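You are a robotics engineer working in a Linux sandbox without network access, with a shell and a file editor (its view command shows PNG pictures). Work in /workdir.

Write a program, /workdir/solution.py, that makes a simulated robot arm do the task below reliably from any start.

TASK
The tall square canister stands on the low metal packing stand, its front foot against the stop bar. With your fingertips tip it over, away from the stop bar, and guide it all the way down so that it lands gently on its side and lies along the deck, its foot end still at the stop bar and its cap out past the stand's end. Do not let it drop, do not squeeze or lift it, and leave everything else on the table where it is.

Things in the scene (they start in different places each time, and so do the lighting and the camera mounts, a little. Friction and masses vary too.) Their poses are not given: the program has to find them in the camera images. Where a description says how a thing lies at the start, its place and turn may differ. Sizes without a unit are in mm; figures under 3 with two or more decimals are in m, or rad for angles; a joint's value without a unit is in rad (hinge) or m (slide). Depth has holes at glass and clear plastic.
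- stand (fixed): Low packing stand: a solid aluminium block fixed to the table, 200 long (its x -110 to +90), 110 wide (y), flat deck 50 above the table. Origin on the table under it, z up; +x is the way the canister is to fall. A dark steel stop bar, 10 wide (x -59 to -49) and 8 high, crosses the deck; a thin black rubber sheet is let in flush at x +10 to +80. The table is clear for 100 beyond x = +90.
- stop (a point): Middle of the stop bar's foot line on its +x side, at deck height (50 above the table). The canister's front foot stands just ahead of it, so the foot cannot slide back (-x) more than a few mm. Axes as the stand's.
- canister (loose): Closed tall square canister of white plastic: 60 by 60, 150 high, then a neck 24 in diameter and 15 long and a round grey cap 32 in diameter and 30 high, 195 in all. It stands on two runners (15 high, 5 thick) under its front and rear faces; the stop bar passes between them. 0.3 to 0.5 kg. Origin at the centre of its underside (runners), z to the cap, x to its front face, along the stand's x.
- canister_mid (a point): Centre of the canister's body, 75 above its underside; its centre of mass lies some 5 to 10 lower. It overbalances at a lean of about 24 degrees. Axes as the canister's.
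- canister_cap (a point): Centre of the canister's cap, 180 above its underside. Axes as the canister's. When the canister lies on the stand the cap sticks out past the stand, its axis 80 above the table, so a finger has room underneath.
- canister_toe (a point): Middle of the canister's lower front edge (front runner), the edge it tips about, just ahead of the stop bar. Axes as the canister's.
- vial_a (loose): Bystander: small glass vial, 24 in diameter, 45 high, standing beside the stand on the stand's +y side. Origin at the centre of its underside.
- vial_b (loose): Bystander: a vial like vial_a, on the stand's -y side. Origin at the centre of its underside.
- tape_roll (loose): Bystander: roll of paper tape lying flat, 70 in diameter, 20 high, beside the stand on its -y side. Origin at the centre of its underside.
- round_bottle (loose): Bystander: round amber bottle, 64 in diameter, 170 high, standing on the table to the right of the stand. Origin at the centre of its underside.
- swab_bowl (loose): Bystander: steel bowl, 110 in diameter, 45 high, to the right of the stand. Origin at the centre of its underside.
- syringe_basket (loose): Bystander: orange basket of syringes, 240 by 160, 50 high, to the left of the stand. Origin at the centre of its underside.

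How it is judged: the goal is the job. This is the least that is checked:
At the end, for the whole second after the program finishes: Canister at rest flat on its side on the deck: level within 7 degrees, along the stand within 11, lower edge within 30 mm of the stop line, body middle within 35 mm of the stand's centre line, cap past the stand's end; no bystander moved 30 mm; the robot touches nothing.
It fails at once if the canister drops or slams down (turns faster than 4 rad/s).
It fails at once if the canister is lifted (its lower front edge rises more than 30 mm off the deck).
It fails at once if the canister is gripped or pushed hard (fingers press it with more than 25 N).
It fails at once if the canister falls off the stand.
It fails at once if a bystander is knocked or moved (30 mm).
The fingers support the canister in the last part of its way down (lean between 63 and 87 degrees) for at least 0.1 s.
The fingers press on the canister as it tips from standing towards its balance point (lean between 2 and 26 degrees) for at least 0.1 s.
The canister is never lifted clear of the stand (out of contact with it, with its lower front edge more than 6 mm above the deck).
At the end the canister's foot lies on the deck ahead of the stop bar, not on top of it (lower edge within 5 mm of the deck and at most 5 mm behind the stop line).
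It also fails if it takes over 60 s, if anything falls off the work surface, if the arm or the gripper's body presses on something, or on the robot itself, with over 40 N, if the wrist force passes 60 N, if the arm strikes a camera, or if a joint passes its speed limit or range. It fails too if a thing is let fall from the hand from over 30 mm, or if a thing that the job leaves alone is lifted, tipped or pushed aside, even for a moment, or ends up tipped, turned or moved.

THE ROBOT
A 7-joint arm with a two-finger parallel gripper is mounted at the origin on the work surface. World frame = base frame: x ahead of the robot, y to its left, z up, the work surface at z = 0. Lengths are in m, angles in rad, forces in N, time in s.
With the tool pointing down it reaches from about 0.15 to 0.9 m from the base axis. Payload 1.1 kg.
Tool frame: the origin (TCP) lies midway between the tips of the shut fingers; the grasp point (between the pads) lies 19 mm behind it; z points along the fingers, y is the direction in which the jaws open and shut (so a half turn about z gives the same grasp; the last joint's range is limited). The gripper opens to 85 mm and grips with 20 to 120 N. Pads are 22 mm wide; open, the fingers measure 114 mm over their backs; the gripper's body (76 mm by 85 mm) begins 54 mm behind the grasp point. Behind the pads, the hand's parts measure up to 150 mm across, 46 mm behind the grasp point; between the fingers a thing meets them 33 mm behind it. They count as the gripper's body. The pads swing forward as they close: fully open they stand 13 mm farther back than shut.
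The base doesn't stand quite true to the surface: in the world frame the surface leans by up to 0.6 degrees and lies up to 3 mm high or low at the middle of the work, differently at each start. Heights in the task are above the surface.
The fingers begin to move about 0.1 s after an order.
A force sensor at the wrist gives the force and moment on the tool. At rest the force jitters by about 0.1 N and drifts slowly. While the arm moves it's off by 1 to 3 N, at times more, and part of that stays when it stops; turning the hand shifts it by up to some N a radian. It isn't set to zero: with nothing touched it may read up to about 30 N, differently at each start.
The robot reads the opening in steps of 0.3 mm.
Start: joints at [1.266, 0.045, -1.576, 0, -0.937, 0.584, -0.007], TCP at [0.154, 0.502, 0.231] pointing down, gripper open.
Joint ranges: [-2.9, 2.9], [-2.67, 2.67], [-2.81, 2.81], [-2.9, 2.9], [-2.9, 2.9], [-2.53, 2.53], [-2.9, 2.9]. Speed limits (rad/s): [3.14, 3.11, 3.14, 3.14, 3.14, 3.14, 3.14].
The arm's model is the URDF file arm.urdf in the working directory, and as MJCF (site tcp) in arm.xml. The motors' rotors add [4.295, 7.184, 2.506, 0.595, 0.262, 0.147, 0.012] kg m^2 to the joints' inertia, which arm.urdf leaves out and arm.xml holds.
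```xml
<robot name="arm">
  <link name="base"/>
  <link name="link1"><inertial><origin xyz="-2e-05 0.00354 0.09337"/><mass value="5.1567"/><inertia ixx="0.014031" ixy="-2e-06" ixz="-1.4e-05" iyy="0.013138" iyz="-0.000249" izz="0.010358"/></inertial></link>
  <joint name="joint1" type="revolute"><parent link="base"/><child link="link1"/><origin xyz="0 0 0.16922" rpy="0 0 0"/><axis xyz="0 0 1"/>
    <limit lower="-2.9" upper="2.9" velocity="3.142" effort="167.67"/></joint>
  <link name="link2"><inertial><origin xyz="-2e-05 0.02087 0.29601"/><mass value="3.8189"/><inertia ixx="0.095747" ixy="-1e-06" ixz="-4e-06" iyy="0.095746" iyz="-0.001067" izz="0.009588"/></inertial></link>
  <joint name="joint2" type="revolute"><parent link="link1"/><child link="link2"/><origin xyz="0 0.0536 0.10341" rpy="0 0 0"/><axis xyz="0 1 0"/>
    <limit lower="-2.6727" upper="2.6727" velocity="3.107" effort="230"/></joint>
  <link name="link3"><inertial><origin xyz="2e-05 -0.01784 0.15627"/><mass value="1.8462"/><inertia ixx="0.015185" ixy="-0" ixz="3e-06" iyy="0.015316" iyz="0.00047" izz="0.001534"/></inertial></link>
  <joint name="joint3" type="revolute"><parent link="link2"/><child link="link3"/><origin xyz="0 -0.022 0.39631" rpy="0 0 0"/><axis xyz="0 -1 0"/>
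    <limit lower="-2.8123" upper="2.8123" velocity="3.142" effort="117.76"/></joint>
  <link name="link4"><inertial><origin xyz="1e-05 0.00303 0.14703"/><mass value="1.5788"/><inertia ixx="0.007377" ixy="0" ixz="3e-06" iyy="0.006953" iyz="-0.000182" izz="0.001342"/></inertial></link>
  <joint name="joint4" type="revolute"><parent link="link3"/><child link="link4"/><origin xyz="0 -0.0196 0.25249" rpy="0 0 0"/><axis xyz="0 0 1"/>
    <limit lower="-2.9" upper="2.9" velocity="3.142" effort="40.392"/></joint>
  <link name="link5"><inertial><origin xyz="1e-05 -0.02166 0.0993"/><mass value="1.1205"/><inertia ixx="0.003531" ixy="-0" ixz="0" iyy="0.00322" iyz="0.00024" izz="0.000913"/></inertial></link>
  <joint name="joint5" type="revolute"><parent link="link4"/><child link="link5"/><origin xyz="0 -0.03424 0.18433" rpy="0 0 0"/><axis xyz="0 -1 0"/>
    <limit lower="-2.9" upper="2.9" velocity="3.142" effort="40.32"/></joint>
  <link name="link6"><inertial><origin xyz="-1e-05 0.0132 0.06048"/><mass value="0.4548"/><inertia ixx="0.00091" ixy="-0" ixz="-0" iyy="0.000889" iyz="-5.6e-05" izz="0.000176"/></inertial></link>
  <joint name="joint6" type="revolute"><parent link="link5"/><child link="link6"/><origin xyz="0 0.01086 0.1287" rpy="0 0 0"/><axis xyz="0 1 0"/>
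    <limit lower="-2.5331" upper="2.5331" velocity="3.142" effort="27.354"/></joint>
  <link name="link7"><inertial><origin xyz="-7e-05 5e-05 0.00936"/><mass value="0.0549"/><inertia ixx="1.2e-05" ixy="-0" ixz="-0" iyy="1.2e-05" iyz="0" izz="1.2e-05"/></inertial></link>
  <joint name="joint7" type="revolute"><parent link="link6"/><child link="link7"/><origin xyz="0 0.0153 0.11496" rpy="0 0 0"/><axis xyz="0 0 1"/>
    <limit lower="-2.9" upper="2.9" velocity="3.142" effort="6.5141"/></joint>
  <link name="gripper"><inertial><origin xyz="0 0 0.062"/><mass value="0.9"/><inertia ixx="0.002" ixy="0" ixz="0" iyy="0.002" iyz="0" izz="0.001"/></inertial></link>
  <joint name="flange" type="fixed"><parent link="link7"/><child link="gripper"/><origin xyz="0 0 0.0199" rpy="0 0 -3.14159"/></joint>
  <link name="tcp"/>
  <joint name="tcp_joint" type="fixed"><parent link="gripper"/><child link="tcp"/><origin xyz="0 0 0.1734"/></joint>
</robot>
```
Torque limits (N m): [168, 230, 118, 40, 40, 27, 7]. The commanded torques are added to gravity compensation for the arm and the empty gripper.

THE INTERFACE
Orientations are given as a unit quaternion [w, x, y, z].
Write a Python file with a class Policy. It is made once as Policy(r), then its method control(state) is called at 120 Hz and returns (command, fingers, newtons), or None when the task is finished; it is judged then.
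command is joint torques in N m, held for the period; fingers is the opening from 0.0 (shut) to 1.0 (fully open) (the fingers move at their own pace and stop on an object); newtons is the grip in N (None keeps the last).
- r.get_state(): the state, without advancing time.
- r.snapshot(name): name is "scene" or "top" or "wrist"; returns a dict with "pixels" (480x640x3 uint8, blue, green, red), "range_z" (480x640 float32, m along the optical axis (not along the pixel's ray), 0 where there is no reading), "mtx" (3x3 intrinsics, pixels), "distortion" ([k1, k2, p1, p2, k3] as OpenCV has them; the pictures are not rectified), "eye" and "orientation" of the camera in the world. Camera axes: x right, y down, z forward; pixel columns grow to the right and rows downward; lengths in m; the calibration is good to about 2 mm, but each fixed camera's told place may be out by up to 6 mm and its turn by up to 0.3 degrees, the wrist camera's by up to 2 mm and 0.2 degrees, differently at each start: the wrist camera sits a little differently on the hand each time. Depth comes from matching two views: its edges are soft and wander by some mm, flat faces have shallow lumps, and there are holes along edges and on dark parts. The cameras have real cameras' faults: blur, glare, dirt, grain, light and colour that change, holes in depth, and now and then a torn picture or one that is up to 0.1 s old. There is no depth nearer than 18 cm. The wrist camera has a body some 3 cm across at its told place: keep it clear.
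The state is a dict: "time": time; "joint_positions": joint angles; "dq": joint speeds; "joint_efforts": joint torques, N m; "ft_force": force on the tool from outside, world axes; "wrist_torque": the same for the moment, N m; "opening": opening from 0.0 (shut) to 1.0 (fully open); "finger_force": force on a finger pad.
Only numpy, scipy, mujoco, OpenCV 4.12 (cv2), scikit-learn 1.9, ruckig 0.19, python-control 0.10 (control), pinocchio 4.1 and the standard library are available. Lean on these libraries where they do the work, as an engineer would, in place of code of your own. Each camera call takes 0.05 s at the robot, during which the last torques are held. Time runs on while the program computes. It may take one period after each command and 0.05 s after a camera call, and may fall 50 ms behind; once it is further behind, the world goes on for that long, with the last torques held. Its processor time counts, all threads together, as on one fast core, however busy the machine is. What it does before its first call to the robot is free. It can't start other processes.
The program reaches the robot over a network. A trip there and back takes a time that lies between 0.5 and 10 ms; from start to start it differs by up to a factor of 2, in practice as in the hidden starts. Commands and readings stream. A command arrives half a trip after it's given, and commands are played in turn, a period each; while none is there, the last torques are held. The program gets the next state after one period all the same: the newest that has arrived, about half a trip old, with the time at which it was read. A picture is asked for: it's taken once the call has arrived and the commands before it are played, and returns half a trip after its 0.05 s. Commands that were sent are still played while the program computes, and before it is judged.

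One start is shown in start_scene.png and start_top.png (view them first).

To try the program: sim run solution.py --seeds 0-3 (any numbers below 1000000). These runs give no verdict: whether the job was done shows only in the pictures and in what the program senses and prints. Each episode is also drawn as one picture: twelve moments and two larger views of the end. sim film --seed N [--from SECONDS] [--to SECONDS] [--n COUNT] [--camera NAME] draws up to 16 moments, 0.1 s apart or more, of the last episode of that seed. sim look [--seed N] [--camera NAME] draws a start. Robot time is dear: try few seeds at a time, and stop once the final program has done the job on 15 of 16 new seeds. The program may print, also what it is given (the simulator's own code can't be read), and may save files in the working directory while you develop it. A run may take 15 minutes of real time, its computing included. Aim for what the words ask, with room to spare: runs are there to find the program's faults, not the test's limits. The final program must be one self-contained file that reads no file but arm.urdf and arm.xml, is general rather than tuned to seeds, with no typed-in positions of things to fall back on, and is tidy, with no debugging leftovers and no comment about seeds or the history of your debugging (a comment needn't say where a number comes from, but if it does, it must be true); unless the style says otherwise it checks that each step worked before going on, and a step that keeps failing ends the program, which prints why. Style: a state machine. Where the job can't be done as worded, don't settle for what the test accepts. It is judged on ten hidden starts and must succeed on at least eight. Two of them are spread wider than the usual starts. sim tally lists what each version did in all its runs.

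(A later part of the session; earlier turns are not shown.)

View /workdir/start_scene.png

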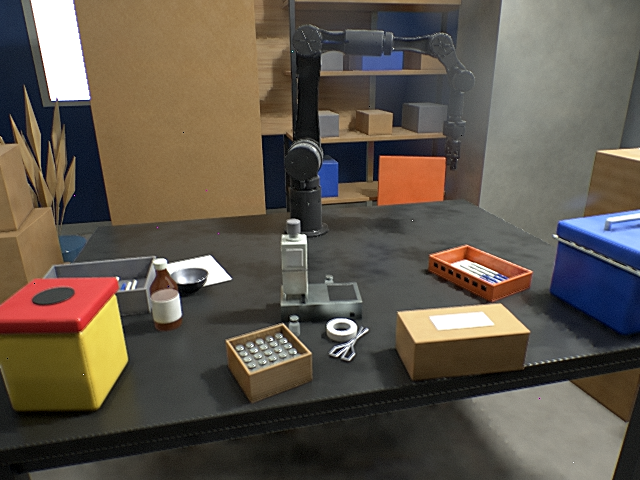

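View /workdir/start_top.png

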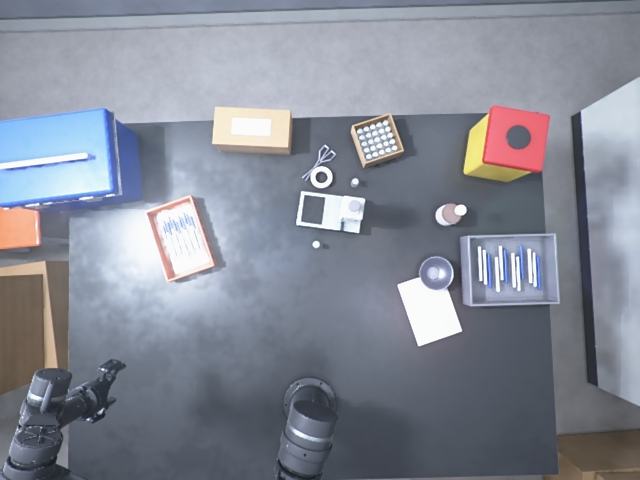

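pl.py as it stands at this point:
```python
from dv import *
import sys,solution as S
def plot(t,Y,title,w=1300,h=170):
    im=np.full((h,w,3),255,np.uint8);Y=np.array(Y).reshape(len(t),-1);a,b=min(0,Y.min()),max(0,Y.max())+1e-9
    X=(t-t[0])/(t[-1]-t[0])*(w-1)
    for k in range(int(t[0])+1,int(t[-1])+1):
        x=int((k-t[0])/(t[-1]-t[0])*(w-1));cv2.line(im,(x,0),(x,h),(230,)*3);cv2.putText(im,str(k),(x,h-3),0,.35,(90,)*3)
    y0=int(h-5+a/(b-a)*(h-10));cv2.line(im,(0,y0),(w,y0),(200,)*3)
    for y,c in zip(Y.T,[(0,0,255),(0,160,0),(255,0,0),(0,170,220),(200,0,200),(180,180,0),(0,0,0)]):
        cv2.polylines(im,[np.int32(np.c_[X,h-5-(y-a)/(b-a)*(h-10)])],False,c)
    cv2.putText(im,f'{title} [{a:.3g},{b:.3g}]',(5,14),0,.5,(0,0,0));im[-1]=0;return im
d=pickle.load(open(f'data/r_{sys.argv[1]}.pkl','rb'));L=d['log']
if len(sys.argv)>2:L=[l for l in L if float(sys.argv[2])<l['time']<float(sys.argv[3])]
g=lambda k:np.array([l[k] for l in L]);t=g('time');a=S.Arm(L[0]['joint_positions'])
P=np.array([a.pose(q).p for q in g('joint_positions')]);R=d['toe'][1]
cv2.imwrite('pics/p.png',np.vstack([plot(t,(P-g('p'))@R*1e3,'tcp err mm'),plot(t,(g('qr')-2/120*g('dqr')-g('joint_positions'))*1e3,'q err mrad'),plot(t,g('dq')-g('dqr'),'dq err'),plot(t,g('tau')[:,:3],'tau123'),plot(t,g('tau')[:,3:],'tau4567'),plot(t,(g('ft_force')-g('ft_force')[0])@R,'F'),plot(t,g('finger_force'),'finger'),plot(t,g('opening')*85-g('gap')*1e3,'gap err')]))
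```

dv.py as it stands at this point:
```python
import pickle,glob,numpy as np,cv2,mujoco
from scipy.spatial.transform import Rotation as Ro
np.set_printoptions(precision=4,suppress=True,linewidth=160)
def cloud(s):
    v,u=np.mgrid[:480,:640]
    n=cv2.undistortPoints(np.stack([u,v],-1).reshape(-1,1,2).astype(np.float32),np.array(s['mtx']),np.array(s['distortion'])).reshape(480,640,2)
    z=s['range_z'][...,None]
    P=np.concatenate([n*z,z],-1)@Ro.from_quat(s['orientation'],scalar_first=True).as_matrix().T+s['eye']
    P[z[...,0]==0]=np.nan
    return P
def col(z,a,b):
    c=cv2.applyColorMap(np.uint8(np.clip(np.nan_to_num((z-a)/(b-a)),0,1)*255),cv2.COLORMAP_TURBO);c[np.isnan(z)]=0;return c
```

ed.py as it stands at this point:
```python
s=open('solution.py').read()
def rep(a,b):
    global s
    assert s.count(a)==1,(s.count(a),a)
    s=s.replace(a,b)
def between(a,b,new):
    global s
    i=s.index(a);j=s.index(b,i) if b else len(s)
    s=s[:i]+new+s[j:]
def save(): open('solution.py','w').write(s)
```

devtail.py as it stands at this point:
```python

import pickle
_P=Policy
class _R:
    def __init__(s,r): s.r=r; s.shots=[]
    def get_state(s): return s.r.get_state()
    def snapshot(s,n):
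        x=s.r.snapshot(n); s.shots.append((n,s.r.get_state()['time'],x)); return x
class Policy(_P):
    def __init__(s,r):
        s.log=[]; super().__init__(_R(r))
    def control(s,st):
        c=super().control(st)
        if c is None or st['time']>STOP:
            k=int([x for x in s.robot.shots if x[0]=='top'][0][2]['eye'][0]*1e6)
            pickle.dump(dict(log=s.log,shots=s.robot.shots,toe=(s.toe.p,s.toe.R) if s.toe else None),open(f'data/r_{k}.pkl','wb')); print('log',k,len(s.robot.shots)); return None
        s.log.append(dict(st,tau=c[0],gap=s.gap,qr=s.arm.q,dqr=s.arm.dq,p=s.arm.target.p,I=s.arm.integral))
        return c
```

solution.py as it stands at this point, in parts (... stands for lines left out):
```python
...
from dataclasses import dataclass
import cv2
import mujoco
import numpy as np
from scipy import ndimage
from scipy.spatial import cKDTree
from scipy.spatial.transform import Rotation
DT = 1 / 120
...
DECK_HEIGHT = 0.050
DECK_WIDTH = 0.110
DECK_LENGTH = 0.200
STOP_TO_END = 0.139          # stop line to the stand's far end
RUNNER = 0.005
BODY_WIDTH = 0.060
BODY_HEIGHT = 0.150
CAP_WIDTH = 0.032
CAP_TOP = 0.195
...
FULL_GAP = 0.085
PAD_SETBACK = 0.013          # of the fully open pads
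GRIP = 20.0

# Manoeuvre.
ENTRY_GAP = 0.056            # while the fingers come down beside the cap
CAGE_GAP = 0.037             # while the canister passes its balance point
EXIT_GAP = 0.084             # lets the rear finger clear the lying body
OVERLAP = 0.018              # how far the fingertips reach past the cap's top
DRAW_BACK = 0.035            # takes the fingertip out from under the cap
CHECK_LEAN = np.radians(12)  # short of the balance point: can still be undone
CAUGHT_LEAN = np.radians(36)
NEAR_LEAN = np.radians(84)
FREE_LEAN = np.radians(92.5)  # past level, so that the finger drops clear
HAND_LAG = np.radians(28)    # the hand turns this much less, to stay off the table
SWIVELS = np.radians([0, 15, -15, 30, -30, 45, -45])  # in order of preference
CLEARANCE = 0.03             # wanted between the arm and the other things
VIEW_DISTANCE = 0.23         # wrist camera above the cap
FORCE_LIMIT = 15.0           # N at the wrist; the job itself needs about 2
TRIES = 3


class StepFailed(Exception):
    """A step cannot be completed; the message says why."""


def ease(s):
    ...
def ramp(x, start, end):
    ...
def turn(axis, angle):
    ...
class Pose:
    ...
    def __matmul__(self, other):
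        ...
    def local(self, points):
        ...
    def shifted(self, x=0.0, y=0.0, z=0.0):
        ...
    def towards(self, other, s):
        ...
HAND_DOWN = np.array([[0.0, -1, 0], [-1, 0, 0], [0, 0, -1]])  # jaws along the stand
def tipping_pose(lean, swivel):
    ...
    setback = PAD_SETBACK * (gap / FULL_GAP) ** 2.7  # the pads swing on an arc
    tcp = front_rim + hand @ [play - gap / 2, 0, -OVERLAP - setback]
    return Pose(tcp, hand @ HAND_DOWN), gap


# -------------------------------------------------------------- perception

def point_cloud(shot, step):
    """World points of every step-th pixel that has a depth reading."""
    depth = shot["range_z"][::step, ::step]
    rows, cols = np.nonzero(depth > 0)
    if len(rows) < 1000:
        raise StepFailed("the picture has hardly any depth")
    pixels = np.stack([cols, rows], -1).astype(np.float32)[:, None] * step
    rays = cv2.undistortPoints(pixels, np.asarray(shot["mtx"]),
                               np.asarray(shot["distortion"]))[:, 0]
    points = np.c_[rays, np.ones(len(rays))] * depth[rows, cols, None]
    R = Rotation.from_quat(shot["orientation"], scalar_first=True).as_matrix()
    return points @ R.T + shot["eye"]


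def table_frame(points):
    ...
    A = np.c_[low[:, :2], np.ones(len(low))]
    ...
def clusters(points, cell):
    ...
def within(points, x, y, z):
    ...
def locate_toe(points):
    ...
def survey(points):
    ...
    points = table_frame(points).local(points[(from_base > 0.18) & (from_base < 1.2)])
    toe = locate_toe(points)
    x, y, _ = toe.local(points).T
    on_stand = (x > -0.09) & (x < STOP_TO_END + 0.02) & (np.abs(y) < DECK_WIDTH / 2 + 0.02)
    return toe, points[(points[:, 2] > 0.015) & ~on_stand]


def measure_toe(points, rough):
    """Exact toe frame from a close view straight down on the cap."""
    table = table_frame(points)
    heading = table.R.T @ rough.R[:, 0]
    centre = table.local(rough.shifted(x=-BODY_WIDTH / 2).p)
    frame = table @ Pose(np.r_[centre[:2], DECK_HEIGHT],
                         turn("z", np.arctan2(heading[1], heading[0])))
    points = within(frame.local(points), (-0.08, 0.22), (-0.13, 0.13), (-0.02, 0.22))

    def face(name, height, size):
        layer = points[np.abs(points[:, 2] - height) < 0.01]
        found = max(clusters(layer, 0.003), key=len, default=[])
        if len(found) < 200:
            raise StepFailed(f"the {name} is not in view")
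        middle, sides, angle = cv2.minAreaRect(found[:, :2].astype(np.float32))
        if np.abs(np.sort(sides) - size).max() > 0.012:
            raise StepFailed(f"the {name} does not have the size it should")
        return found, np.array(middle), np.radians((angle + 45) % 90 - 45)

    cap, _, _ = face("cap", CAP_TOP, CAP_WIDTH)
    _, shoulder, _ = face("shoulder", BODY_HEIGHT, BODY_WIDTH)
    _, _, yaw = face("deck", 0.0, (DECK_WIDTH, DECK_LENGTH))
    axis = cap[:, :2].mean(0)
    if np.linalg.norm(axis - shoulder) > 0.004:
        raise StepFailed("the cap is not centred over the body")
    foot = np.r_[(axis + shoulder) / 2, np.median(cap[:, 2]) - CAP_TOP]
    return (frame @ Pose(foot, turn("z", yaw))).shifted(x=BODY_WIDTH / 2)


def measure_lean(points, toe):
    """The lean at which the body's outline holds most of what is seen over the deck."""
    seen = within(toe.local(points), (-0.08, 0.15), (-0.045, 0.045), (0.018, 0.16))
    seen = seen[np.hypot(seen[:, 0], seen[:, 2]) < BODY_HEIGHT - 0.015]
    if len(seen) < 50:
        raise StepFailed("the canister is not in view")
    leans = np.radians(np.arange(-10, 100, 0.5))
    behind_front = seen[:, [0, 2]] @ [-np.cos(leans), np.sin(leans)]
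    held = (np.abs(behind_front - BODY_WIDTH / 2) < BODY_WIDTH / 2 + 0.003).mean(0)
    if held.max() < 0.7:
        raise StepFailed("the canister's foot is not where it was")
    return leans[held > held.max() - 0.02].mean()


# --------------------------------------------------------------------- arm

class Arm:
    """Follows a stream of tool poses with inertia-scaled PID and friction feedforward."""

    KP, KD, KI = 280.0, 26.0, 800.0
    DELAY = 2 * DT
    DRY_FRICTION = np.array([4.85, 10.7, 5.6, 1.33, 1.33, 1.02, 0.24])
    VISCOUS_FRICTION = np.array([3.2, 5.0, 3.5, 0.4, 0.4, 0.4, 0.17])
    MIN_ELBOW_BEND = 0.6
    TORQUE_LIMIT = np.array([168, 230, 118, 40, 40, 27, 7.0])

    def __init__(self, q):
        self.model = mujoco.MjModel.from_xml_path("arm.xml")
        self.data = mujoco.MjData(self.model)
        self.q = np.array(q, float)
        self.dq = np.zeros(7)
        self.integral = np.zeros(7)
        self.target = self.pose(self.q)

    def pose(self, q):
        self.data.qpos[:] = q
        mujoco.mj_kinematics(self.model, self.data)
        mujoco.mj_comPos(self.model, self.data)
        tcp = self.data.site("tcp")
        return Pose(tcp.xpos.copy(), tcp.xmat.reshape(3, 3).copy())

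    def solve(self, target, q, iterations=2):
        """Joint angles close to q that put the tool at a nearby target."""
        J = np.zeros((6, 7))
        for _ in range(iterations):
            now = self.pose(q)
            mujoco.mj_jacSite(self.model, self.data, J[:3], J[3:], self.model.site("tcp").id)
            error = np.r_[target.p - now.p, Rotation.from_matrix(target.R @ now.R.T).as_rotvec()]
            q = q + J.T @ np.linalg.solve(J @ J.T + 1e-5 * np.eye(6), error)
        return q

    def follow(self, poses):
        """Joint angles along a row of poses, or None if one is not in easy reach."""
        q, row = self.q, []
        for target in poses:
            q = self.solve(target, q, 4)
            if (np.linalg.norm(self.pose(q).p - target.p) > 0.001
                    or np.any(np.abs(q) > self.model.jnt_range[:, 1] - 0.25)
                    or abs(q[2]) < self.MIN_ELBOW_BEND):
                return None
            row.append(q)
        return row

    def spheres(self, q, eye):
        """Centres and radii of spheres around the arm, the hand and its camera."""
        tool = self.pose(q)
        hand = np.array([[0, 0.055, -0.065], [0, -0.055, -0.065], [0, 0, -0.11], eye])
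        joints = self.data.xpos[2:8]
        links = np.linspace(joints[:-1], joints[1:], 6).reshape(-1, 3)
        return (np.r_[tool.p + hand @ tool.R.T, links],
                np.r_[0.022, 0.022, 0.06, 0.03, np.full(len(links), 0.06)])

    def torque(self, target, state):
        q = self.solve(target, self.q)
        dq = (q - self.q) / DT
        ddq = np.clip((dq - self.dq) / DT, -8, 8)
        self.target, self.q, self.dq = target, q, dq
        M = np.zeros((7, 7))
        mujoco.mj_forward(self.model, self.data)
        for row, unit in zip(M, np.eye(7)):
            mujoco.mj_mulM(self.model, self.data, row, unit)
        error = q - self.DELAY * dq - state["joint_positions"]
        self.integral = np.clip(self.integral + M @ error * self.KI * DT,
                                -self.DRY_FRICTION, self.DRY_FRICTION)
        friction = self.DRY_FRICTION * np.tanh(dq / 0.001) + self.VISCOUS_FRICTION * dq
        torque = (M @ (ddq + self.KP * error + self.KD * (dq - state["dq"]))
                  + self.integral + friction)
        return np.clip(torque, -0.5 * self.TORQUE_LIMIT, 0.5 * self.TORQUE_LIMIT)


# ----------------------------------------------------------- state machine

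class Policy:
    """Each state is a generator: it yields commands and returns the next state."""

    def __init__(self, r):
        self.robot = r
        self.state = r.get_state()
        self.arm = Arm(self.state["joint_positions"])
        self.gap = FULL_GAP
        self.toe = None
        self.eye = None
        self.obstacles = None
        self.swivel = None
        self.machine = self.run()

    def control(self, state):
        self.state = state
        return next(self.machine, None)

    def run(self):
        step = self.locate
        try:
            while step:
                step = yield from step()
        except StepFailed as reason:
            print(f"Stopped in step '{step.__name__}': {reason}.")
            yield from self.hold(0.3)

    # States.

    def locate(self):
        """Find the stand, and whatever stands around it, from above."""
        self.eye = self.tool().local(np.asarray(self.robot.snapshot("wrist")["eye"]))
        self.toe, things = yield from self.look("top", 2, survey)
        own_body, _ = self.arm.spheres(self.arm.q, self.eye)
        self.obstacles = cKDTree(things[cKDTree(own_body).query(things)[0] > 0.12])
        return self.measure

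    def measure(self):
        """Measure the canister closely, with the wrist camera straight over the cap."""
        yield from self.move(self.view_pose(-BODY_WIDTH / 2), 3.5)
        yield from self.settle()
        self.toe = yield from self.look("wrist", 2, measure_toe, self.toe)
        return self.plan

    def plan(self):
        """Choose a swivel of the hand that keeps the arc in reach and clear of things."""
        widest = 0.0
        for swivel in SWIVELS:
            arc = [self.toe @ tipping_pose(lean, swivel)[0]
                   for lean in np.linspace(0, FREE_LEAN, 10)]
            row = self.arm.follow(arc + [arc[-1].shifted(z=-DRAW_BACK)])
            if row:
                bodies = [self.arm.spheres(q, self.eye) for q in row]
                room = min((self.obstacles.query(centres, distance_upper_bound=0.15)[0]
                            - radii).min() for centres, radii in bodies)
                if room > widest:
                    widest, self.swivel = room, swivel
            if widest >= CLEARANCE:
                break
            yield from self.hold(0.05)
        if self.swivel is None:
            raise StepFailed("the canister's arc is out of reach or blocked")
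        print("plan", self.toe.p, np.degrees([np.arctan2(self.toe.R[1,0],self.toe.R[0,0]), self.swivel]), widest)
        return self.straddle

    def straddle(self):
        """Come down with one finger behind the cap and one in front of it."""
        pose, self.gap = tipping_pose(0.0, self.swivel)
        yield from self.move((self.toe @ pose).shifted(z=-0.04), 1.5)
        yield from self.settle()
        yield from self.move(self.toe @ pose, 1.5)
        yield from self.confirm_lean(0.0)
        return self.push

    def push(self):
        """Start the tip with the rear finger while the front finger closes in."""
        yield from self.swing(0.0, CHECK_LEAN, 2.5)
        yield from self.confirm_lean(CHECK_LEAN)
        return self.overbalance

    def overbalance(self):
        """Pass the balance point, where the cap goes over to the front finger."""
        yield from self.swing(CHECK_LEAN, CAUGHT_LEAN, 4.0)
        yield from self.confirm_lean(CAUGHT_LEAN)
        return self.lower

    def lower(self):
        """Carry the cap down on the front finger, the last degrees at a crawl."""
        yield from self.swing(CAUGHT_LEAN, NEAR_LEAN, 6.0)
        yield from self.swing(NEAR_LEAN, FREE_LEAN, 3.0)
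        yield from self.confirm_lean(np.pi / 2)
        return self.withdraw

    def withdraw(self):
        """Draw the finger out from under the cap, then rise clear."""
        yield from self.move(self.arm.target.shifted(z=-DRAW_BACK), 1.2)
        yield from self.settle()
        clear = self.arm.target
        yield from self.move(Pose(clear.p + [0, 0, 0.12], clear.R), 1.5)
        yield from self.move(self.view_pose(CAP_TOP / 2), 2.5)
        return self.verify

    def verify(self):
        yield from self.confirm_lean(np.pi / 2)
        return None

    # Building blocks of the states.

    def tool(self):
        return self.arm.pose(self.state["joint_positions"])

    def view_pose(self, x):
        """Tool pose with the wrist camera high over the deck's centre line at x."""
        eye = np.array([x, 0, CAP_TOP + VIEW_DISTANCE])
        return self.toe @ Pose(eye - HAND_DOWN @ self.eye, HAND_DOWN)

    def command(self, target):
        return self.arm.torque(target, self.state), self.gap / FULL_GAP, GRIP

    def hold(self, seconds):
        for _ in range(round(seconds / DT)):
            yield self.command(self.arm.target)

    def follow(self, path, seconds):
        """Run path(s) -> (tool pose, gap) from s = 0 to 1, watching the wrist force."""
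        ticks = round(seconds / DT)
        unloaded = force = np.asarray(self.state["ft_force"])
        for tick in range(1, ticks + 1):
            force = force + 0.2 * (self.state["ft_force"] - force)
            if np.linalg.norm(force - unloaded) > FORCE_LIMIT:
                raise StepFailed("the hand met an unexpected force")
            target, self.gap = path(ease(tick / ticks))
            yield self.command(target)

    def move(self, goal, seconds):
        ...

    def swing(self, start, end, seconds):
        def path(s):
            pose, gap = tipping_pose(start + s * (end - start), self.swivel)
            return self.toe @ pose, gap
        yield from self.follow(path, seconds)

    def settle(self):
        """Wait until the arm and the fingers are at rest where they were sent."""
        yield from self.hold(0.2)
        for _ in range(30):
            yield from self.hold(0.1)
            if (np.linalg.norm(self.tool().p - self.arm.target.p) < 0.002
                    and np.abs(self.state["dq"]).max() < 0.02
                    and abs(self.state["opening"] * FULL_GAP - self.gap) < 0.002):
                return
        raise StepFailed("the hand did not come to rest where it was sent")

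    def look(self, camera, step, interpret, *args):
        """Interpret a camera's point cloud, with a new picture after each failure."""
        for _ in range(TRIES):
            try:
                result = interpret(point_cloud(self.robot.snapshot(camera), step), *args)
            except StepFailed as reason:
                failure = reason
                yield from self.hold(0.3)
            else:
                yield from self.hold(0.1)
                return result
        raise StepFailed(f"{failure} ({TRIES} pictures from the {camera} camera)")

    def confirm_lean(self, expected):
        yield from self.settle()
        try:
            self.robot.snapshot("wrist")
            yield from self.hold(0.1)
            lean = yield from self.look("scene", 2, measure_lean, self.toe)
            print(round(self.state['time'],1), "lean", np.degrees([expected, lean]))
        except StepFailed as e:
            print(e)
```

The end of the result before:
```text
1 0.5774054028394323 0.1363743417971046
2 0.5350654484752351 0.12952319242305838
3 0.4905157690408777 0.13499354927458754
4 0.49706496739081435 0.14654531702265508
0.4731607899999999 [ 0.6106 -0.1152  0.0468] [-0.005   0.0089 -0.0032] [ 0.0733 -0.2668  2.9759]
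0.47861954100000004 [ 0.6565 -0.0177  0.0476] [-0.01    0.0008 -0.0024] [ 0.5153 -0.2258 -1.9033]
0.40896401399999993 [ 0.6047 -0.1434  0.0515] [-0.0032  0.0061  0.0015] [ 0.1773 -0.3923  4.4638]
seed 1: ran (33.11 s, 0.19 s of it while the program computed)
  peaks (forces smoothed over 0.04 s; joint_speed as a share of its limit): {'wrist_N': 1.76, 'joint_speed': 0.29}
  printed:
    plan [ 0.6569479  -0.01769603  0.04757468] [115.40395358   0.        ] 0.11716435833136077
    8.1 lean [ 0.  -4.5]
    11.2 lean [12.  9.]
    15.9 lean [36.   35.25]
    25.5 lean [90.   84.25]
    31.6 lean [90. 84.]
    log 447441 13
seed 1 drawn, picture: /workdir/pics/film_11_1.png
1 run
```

```bash
cd /workdir; python pl.py 447441 4 33
```

View /workdir/pics/film_11_1.png

View /workdir/pics/p.png

```bash
cd /workdir; cat > t6.py <<'E'
from dv import *
import solution as S,sys
d=pickle.load(open(f'data/r_{sys.argv[1]}.pkl','rb'));T=S.Pose(*d['toe']);sh=d['shots'][3:];rows=[]
for w,s in zip(sh[::2],sh[1::2]):
    im=np.full((300,400,3),255,np.uint8)
    for x,c in((s,(0,0,255)),(w,(255,0,0))):
        P=S.within(T.local(S.point_cloud(x[2],1)),(-.15,.24),(-.06,.06),(-.07,.22));im[np.int32(225-P[:,2]*1e3),np.int32(P[:,0]*1e3+150)]=c
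    rows.append(np.hstack([cv2.resize(w[2]['pixels'],(400,300)),cv2.resize(s[2]['pixels'][190:340,270:470],(400,300)),im]))
cv2.imwrite('pics/m.png',np.vstack(rows))
E
python t6.py 447441
```

View /workdir/pics/m.png

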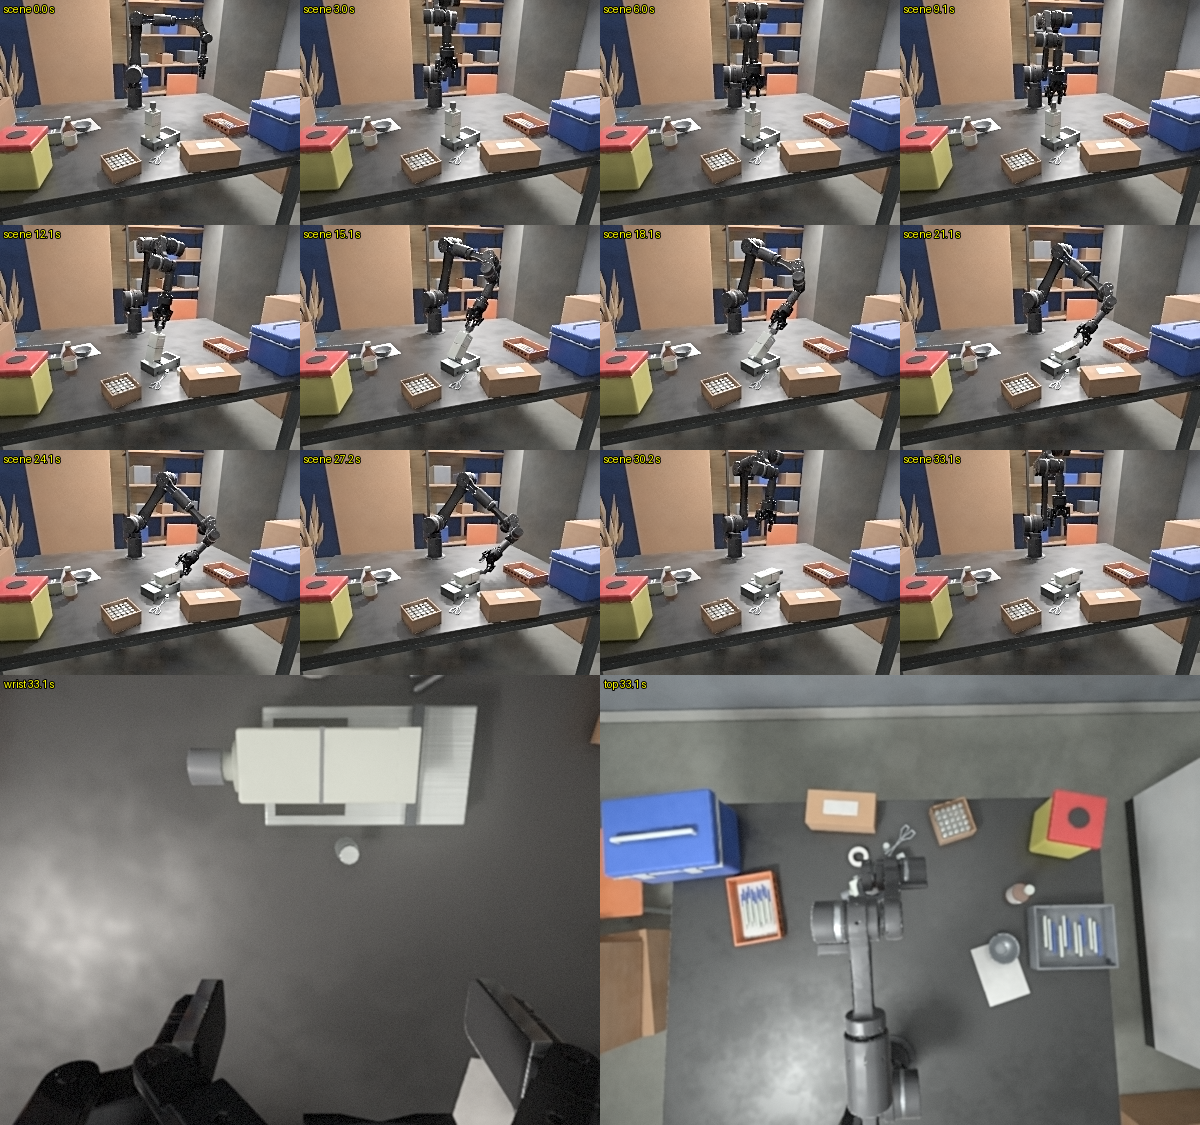

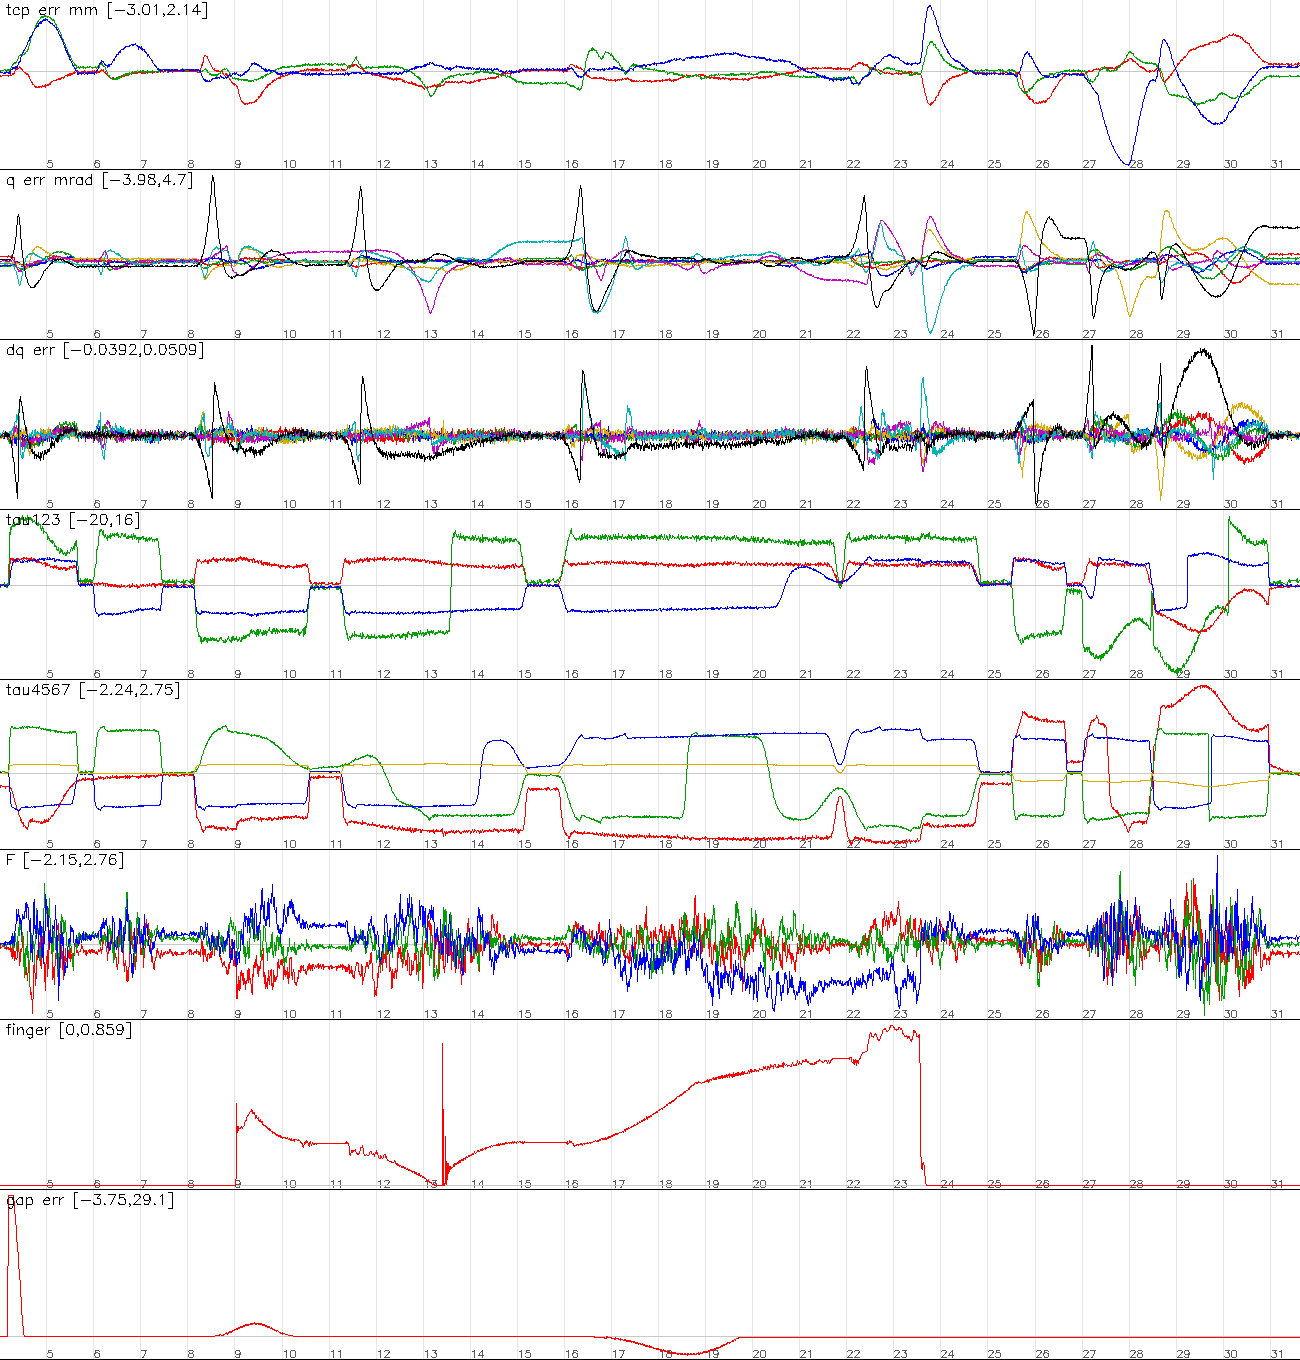

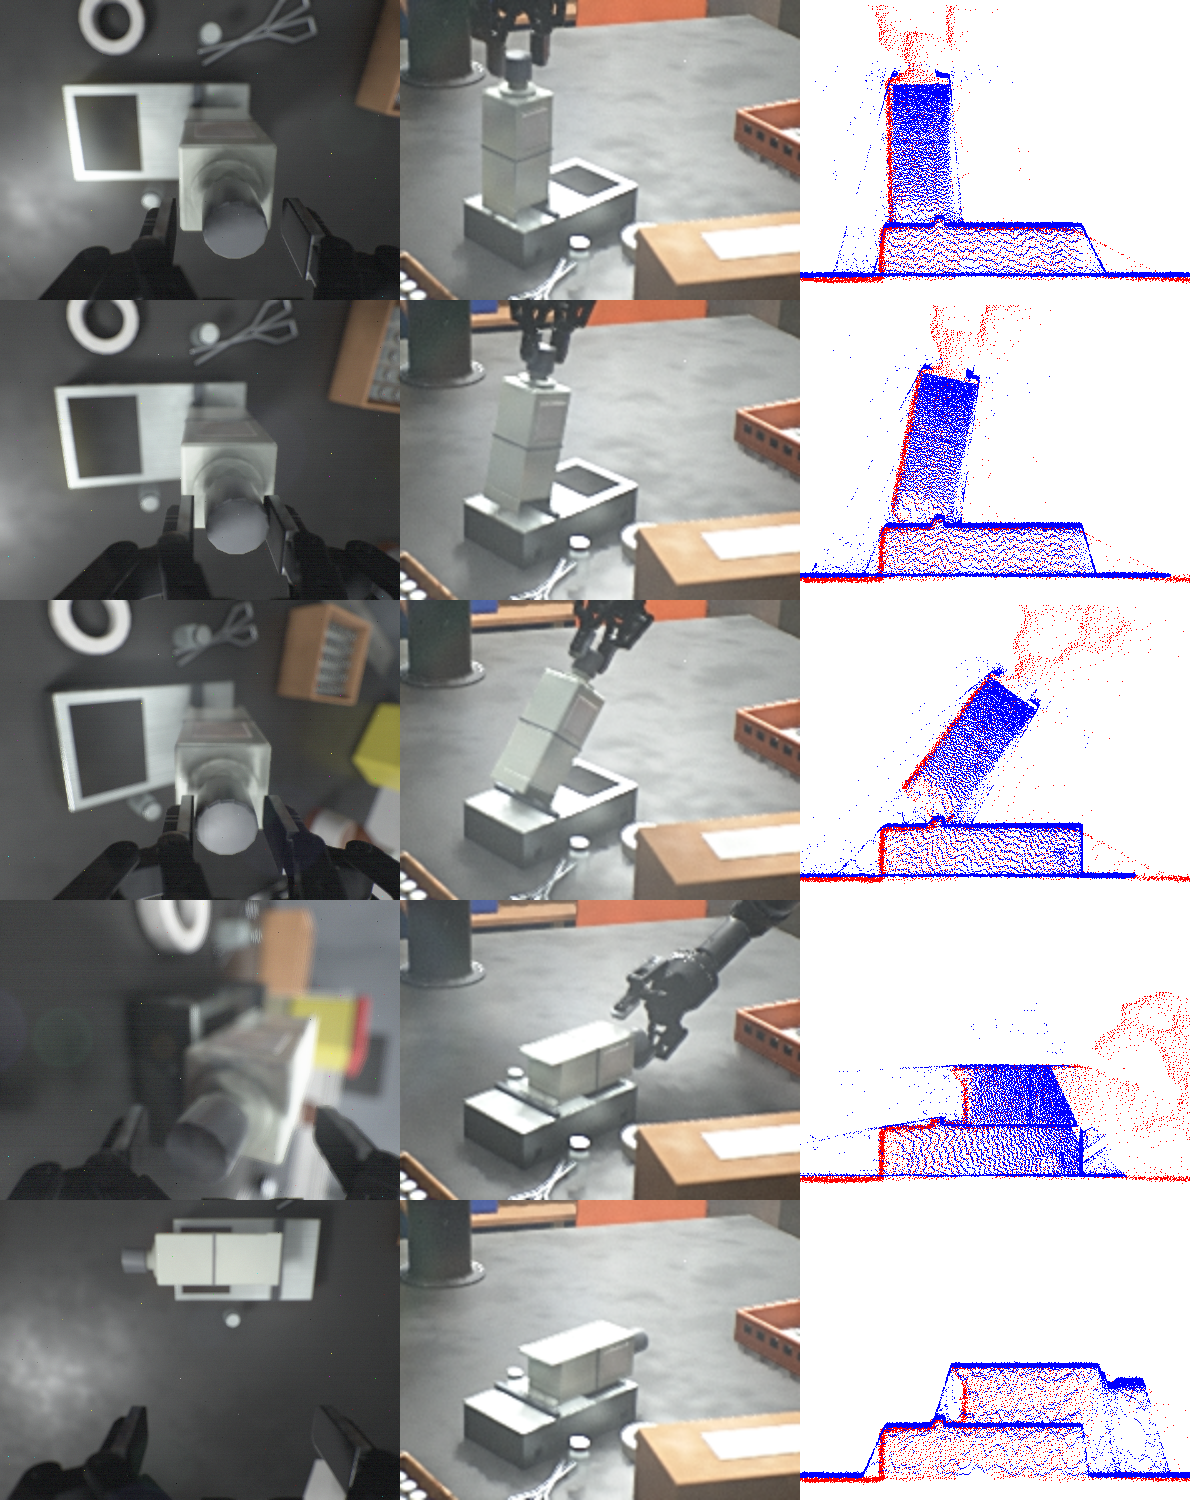

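```bash
cd /workdir; cat > e1.py <<'E'
from ed import *
between("def measure_toe","# ------------------------------------------------------------------"+"--- arm",'''def level_face(points, name, height, size):
    """The level face at a height over the deck: its points, middle and turn."""
    layer = within(points, (-0.08, 0.22), (-0.13, 0.13), (height - 0.006, height + 0.006))
    found = max(clusters(layer, 0.003), key=len, default=[])
    if len(found) < 200:
        raise StepFailed(f"the {name} is not in view")
    middle, sides, angle = cv2.minAreaRect(found[:, :2].astype(np.float32))
    if np.abs(np.sort(sides) - size).max() > 0.015:
        raise StepFailed(f"the {name} does not have the size it should")
    return found, np.array(middle), np.radians((angle + 45) % 90 - 45)


def measure_toe(points, rough):
    """Exact toe frame from a close view straight down on the cap."""
    table = table_frame(points)
    heading = table.R.T @ rough.R[:, 0]
    centre = table.local(rough.shifted(x=-BODY_WIDTH / 2).p)
    frame = table @ Pose(np.r_[centre[:2], DECK_HEIGHT],
                         turn("z", np.arctan2(heading[1], heading[0])))
    points = frame.local(points)
    cap, _, _ = level_face(points, "cap", CAP_TOP, CAP_WIDTH)
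    _, shoulder, _ = level_face(points, "shoulder", BODY_HEIGHT, BODY_WIDTH)
    _, _, yaw = level_face(points, "deck", STOP_HEIGHT / 2, (DECK_WIDTH, DECK_LENGTH))
    axis = cap[:, :2].mean(0)
    if np.linalg.norm(axis - shoulder) > 0.005:
        raise StepFailed("the cap is not centred over the body")
    foot = np.r_[(axis + shoulder) / 2, np.median(cap[:, 2]) - CAP_TOP]
    return (frame @ Pose(foot, turn("z", yaw))).shifted(x=BODY_WIDTH / 2)


def inspect_lying(points, toe):
    """How far the lying canister's foot has slid, and its turn from the stand's axis."""
    _, middle, yaw = level_face(toe.local(points), "lying canister", BODY_WIDTH,
                                (BODY_WIDTH, BODY_HEIGHT))
    slide = middle[0] - BODY_HEIGHT / 2
    if abs(slide) > 0.012 or abs(middle[1]) > 0.015 or abs(yaw) > np.radians(7):
        raise StepFailed("the canister lies askew or away from the stop bar")
    return slide, yaw


''')
rep("(height - 0.006, height + 0.006)","(height - 0.008, height + 0.008)")
rep("RUNNER = ","STOP_HEIGHT = 0.008\nRUNNER = ")
rep("FORCE_LIMIT = 15.0           # N at the wrist; the job itself needs about 2\n",'''VIEW_SWIVEL = np.radians(10)  # puts the deck between the picture's edge and the fingers
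TOUCH = 0.04                 # N on the pads that counts as contact
PAD_LIMIT = 6.0              # N
WRIST_LIMIT = 15.0           # N; the job itself needs about 2
''')
rep("        self.swivel = None\n","        self.swivel = None\n        self.lean = 0.0\n        self.misses = 0\n")
rep("        widest = 0.0\n","        widest, self.swivel = 0.0, None\n")
between('        print("plan"',"        return self.straddle","")
between("    def straddle","    # Building blocks",'''    def straddle(self):
        """Come down with one finger behind the cap and one in front of it."""
        pose, self.gap = tipping_pose(0.0, self.swivel)
        yield from self.move((self.toe @ pose).shifted(z=-STAND_OFF), 2.0)
        yield from self.settle()
        yield from self.move(self.toe @ pose, 1.5, stop_on_touch=True)
        arrived = np.linalg.norm(self.arm.target.p - (self.toe @ pose).p) < 0.001
        if (yield from self.touching()) or not arrived:
            return self.missed("a finger touched the cap on the way down")
        return self.push

    def push(self):
        """Start the tip with the rear finger while the front finger closes in."""
        yield from self.swing(CHECK_LEAN, 3.0)
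        if not (yield from self.touching()):
            yield from self.swing(0.0, 2.0)
            return self.missed("the rear finger did not meet the cap")
        return self.overbalance

    def back_out(self):
        """Leave the still upright canister, to measure it anew."""
        yield from self.move(self.arm.target.shifted(z=-STAND_OFF), 1.0)
        return self.measure

    def overbalance(self):
        """Pass the balance point, where the cap goes over to the front finger."""
        yield from self.swing(CAUGHT_LEAN, 4.0)
        if not (yield from self.touching()):
            raise StepFailed("the cap does not rest on the front finger")
        return self.lower

    def lower(self):
        """Carry the cap down on the front finger until the body is just over the deck."""
        yield from self.swing(NEAR_LEAN, 6.0)
        if not (yield from self.touching()):
            raise StepFailed("the cap has left the front finger too early")
        return self.land

    def land(self):
        """Creep on down until the deck has taken all the weight."""
        for attempt in range(TRIES):
            yield from self.swing(FREE_LEAN + attempt * np.radians(1.5), 1.0 if attempt else 3.0)
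            if not (yield from self.touching()):
                return self.withdraw
        raise StepFailed("the cap still rests on the finger")

    def withdraw(self):
        """Draw the finger out from under the cap, then rise clear."""
        yield from self.move(self.arm.target.shifted(z=-DRAW_BACK), 1.2)
        if (yield from self.touching()):
            raise StepFailed("a finger still touches something")
        clear = self.arm.target
        yield from self.move(Pose(clear.p + [0, 0, 0.12], clear.R), 1.5)
        return self.verify

    def verify(self):
        """See from above that the canister lies as it should."""
        yield from self.move(self.view_pose(BODY_HEIGHT / 2), 2.5)
        yield from self.settle()
        slide, yaw = yield from self.look("wrist", inspect_lying, self.toe)
        print(f"Done: the canister lies {np.degrees(yaw):+.1f} degrees off the stand's axis;"
              f" its foot has moved {1000 * slide:+.0f} mm.")
        return None

''')
rep('''    def tool(self):''','''    def missed(self, reason):
        """The state that follows a failed attempt to get the fingers around the cap."""
        self.misses += 1
        if self.misses >= TRIES:
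            raise StepFailed(f"{reason} ({TRIES} attempts)")
        print(f"Trying again: {reason}.")
        return self.back_out

    def tool(self):''')
rep("DRAW_BACK = ","STAND_OFF = 0.05             # length of the straight approach to the cap\nDRAW_BACK = ")
rep("        return self.toe @ Pose(eye - HAND_DOWN @ self.eye, HAND_DOWN)",'''        hand = turn("x", -VIEW_SWIVEL) @ HAND_DOWN
        return self.toe @ Pose(eye - hand @ self.eye, hand)''')
rep("self.view_pose(-BODY_WIDTH / 2), 3.5)","self.view_pose(-BODY_WIDTH / 2), 1.5 if self.misses else 3.5)")
between("    def follow(self, path","    def settle",'''    def follow(self, path, seconds, stop_on_touch=False):
        """Run path(s) -> (tool pose, gap) from s = 0 to 1, watching the forces."""
        ticks = round(seconds / DT)
        at_start = wrist = np.asarray(self.state["ft_force"])
        pads = 0.0
        for tick in range(1, ticks + 1):
            wrist = wrist + 0.2 * (self.state["ft_force"] - wrist)
            pads += 0.2 * (self.state["finger_force"] - pads)
            if stop_on_touch and pads > TOUCH:
                return
            if np.linalg.norm(wrist - at_start) > WRIST_LIMIT or pads > PAD_LIMIT:
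                raise StepFailed("the hand met an unexpected force")
            target, self.gap = path(ease(tick / ticks))
            yield self.command(target)

    def move(self, goal, seconds, stop_on_touch=False):
        start = self.arm.target
        yield from self.follow(lambda s: (start.towards(goal, s), self.gap),
                               seconds, stop_on_touch)

    def swing(self, lean, seconds):
        """Move the hand along the tipping arc to the given lean."""
        def path(s):
            pose, gap = tipping_pose(self.lean + s * (lean - self.lean), self.swivel)
            return self.toe @ pose, gap
        yield from self.follow(path, seconds)
        self.lean = lean

''')
between("    def confirm_lean",None,'''    def touching(self):
        """Come to rest and tell whether anything presses on the pads."""
        yield from self.settle()
        readings = []
        for command in self.hold(0.1):
            yield command
            readings.append(self.state["finger_force"])
        return np.mean(readings) > TOUCH
''')
rep('"top", 2, ','"top", ');rep('"wrist", 2, ','"wrist", ');rep("camera, step, interpret","camera, interpret");rep("snapshot(camera), step)","snapshot(camera))");rep("(shot, step)","(shot, step=2)")
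rep("def follow(self, poses)","def joint_path(self, poses)");rep("self.arm.follow(","self.arm.joint_path(")
save()
E
python e1.py; python - <<'E'
s=open('/workdir/devtail.py').read()
s=s.replace("print('log',k,len(s.robot.shots))","print('log',k,len(s.robot.shots),s.toe.p.round(3),np.degrees([np.arctan2(s.toe.R[1,0],s.toe.R[0,0]),s.swivel or 0]).round(1),'maxpad',max(l['finger_force'] for l in s.log))")
open('/workdir/devtail.py','w').write(s)
E
(cat solution.py devtail.py; echo STOP=58) > dev.py; sim run dev.py --seeds 0,2,3; python pl.py 454329 4 35
```

View /workdir/pics/p.png

```text
seed 0: ran (33.6 s, 0.2 s of it while the program computed)
  peaks (forces smoothed over 0.04 s; joint_speed as a share of its limit): {'wrist_N': 1.56, 'joint_speed': 0.33}
  printed:
    Done: the canister lies +0.0 degrees off the stand's axis; its foot has moved +1 mm.
    log 454329 4 [ 0.604 -0.144  0.051] [62.7 15. ] maxpad 0.7251316867768764
seed 2: ran (33.5 s, 0.12 s of it while the program computed)
  peaks (forces smoothed over 0.04 s; joint_speed as a share of its limit): {'wrist_N': 1.18, 'joint_speed': 0.32}
  printed:
    Done: the canister lies -0.6 degrees off the stand's axis; its foot has moved +2 mm.
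    log 445720 4 [ 0.611 -0.115  0.047] [67. 15.] maxpad 0.7842106372117996
seed 3: ran (33.5 s, 0.17 s of it while the program computed)
  peaks (forces smoothed over 0.04 s; joint_speed as a share of its limit): {'wrist_N': 1.6, 'joint_speed': 0.39}
  printed:
    Done: the canister lies -0.6 degrees off the stand's axis; its foot has moved +1 mm.
    log 448029 4 [ 0.493 -0.107  0.046] [95.1  0. ] maxpad 0.7364620082080364
seed 0 drawn, picture: /workdir/pics/film_14_0.png
seed 2 drawn, picture: /workdir/pics/film_14_2.png
seed 3 drawn, picture: /workdir/pics/film_14_3.png
3 run
```

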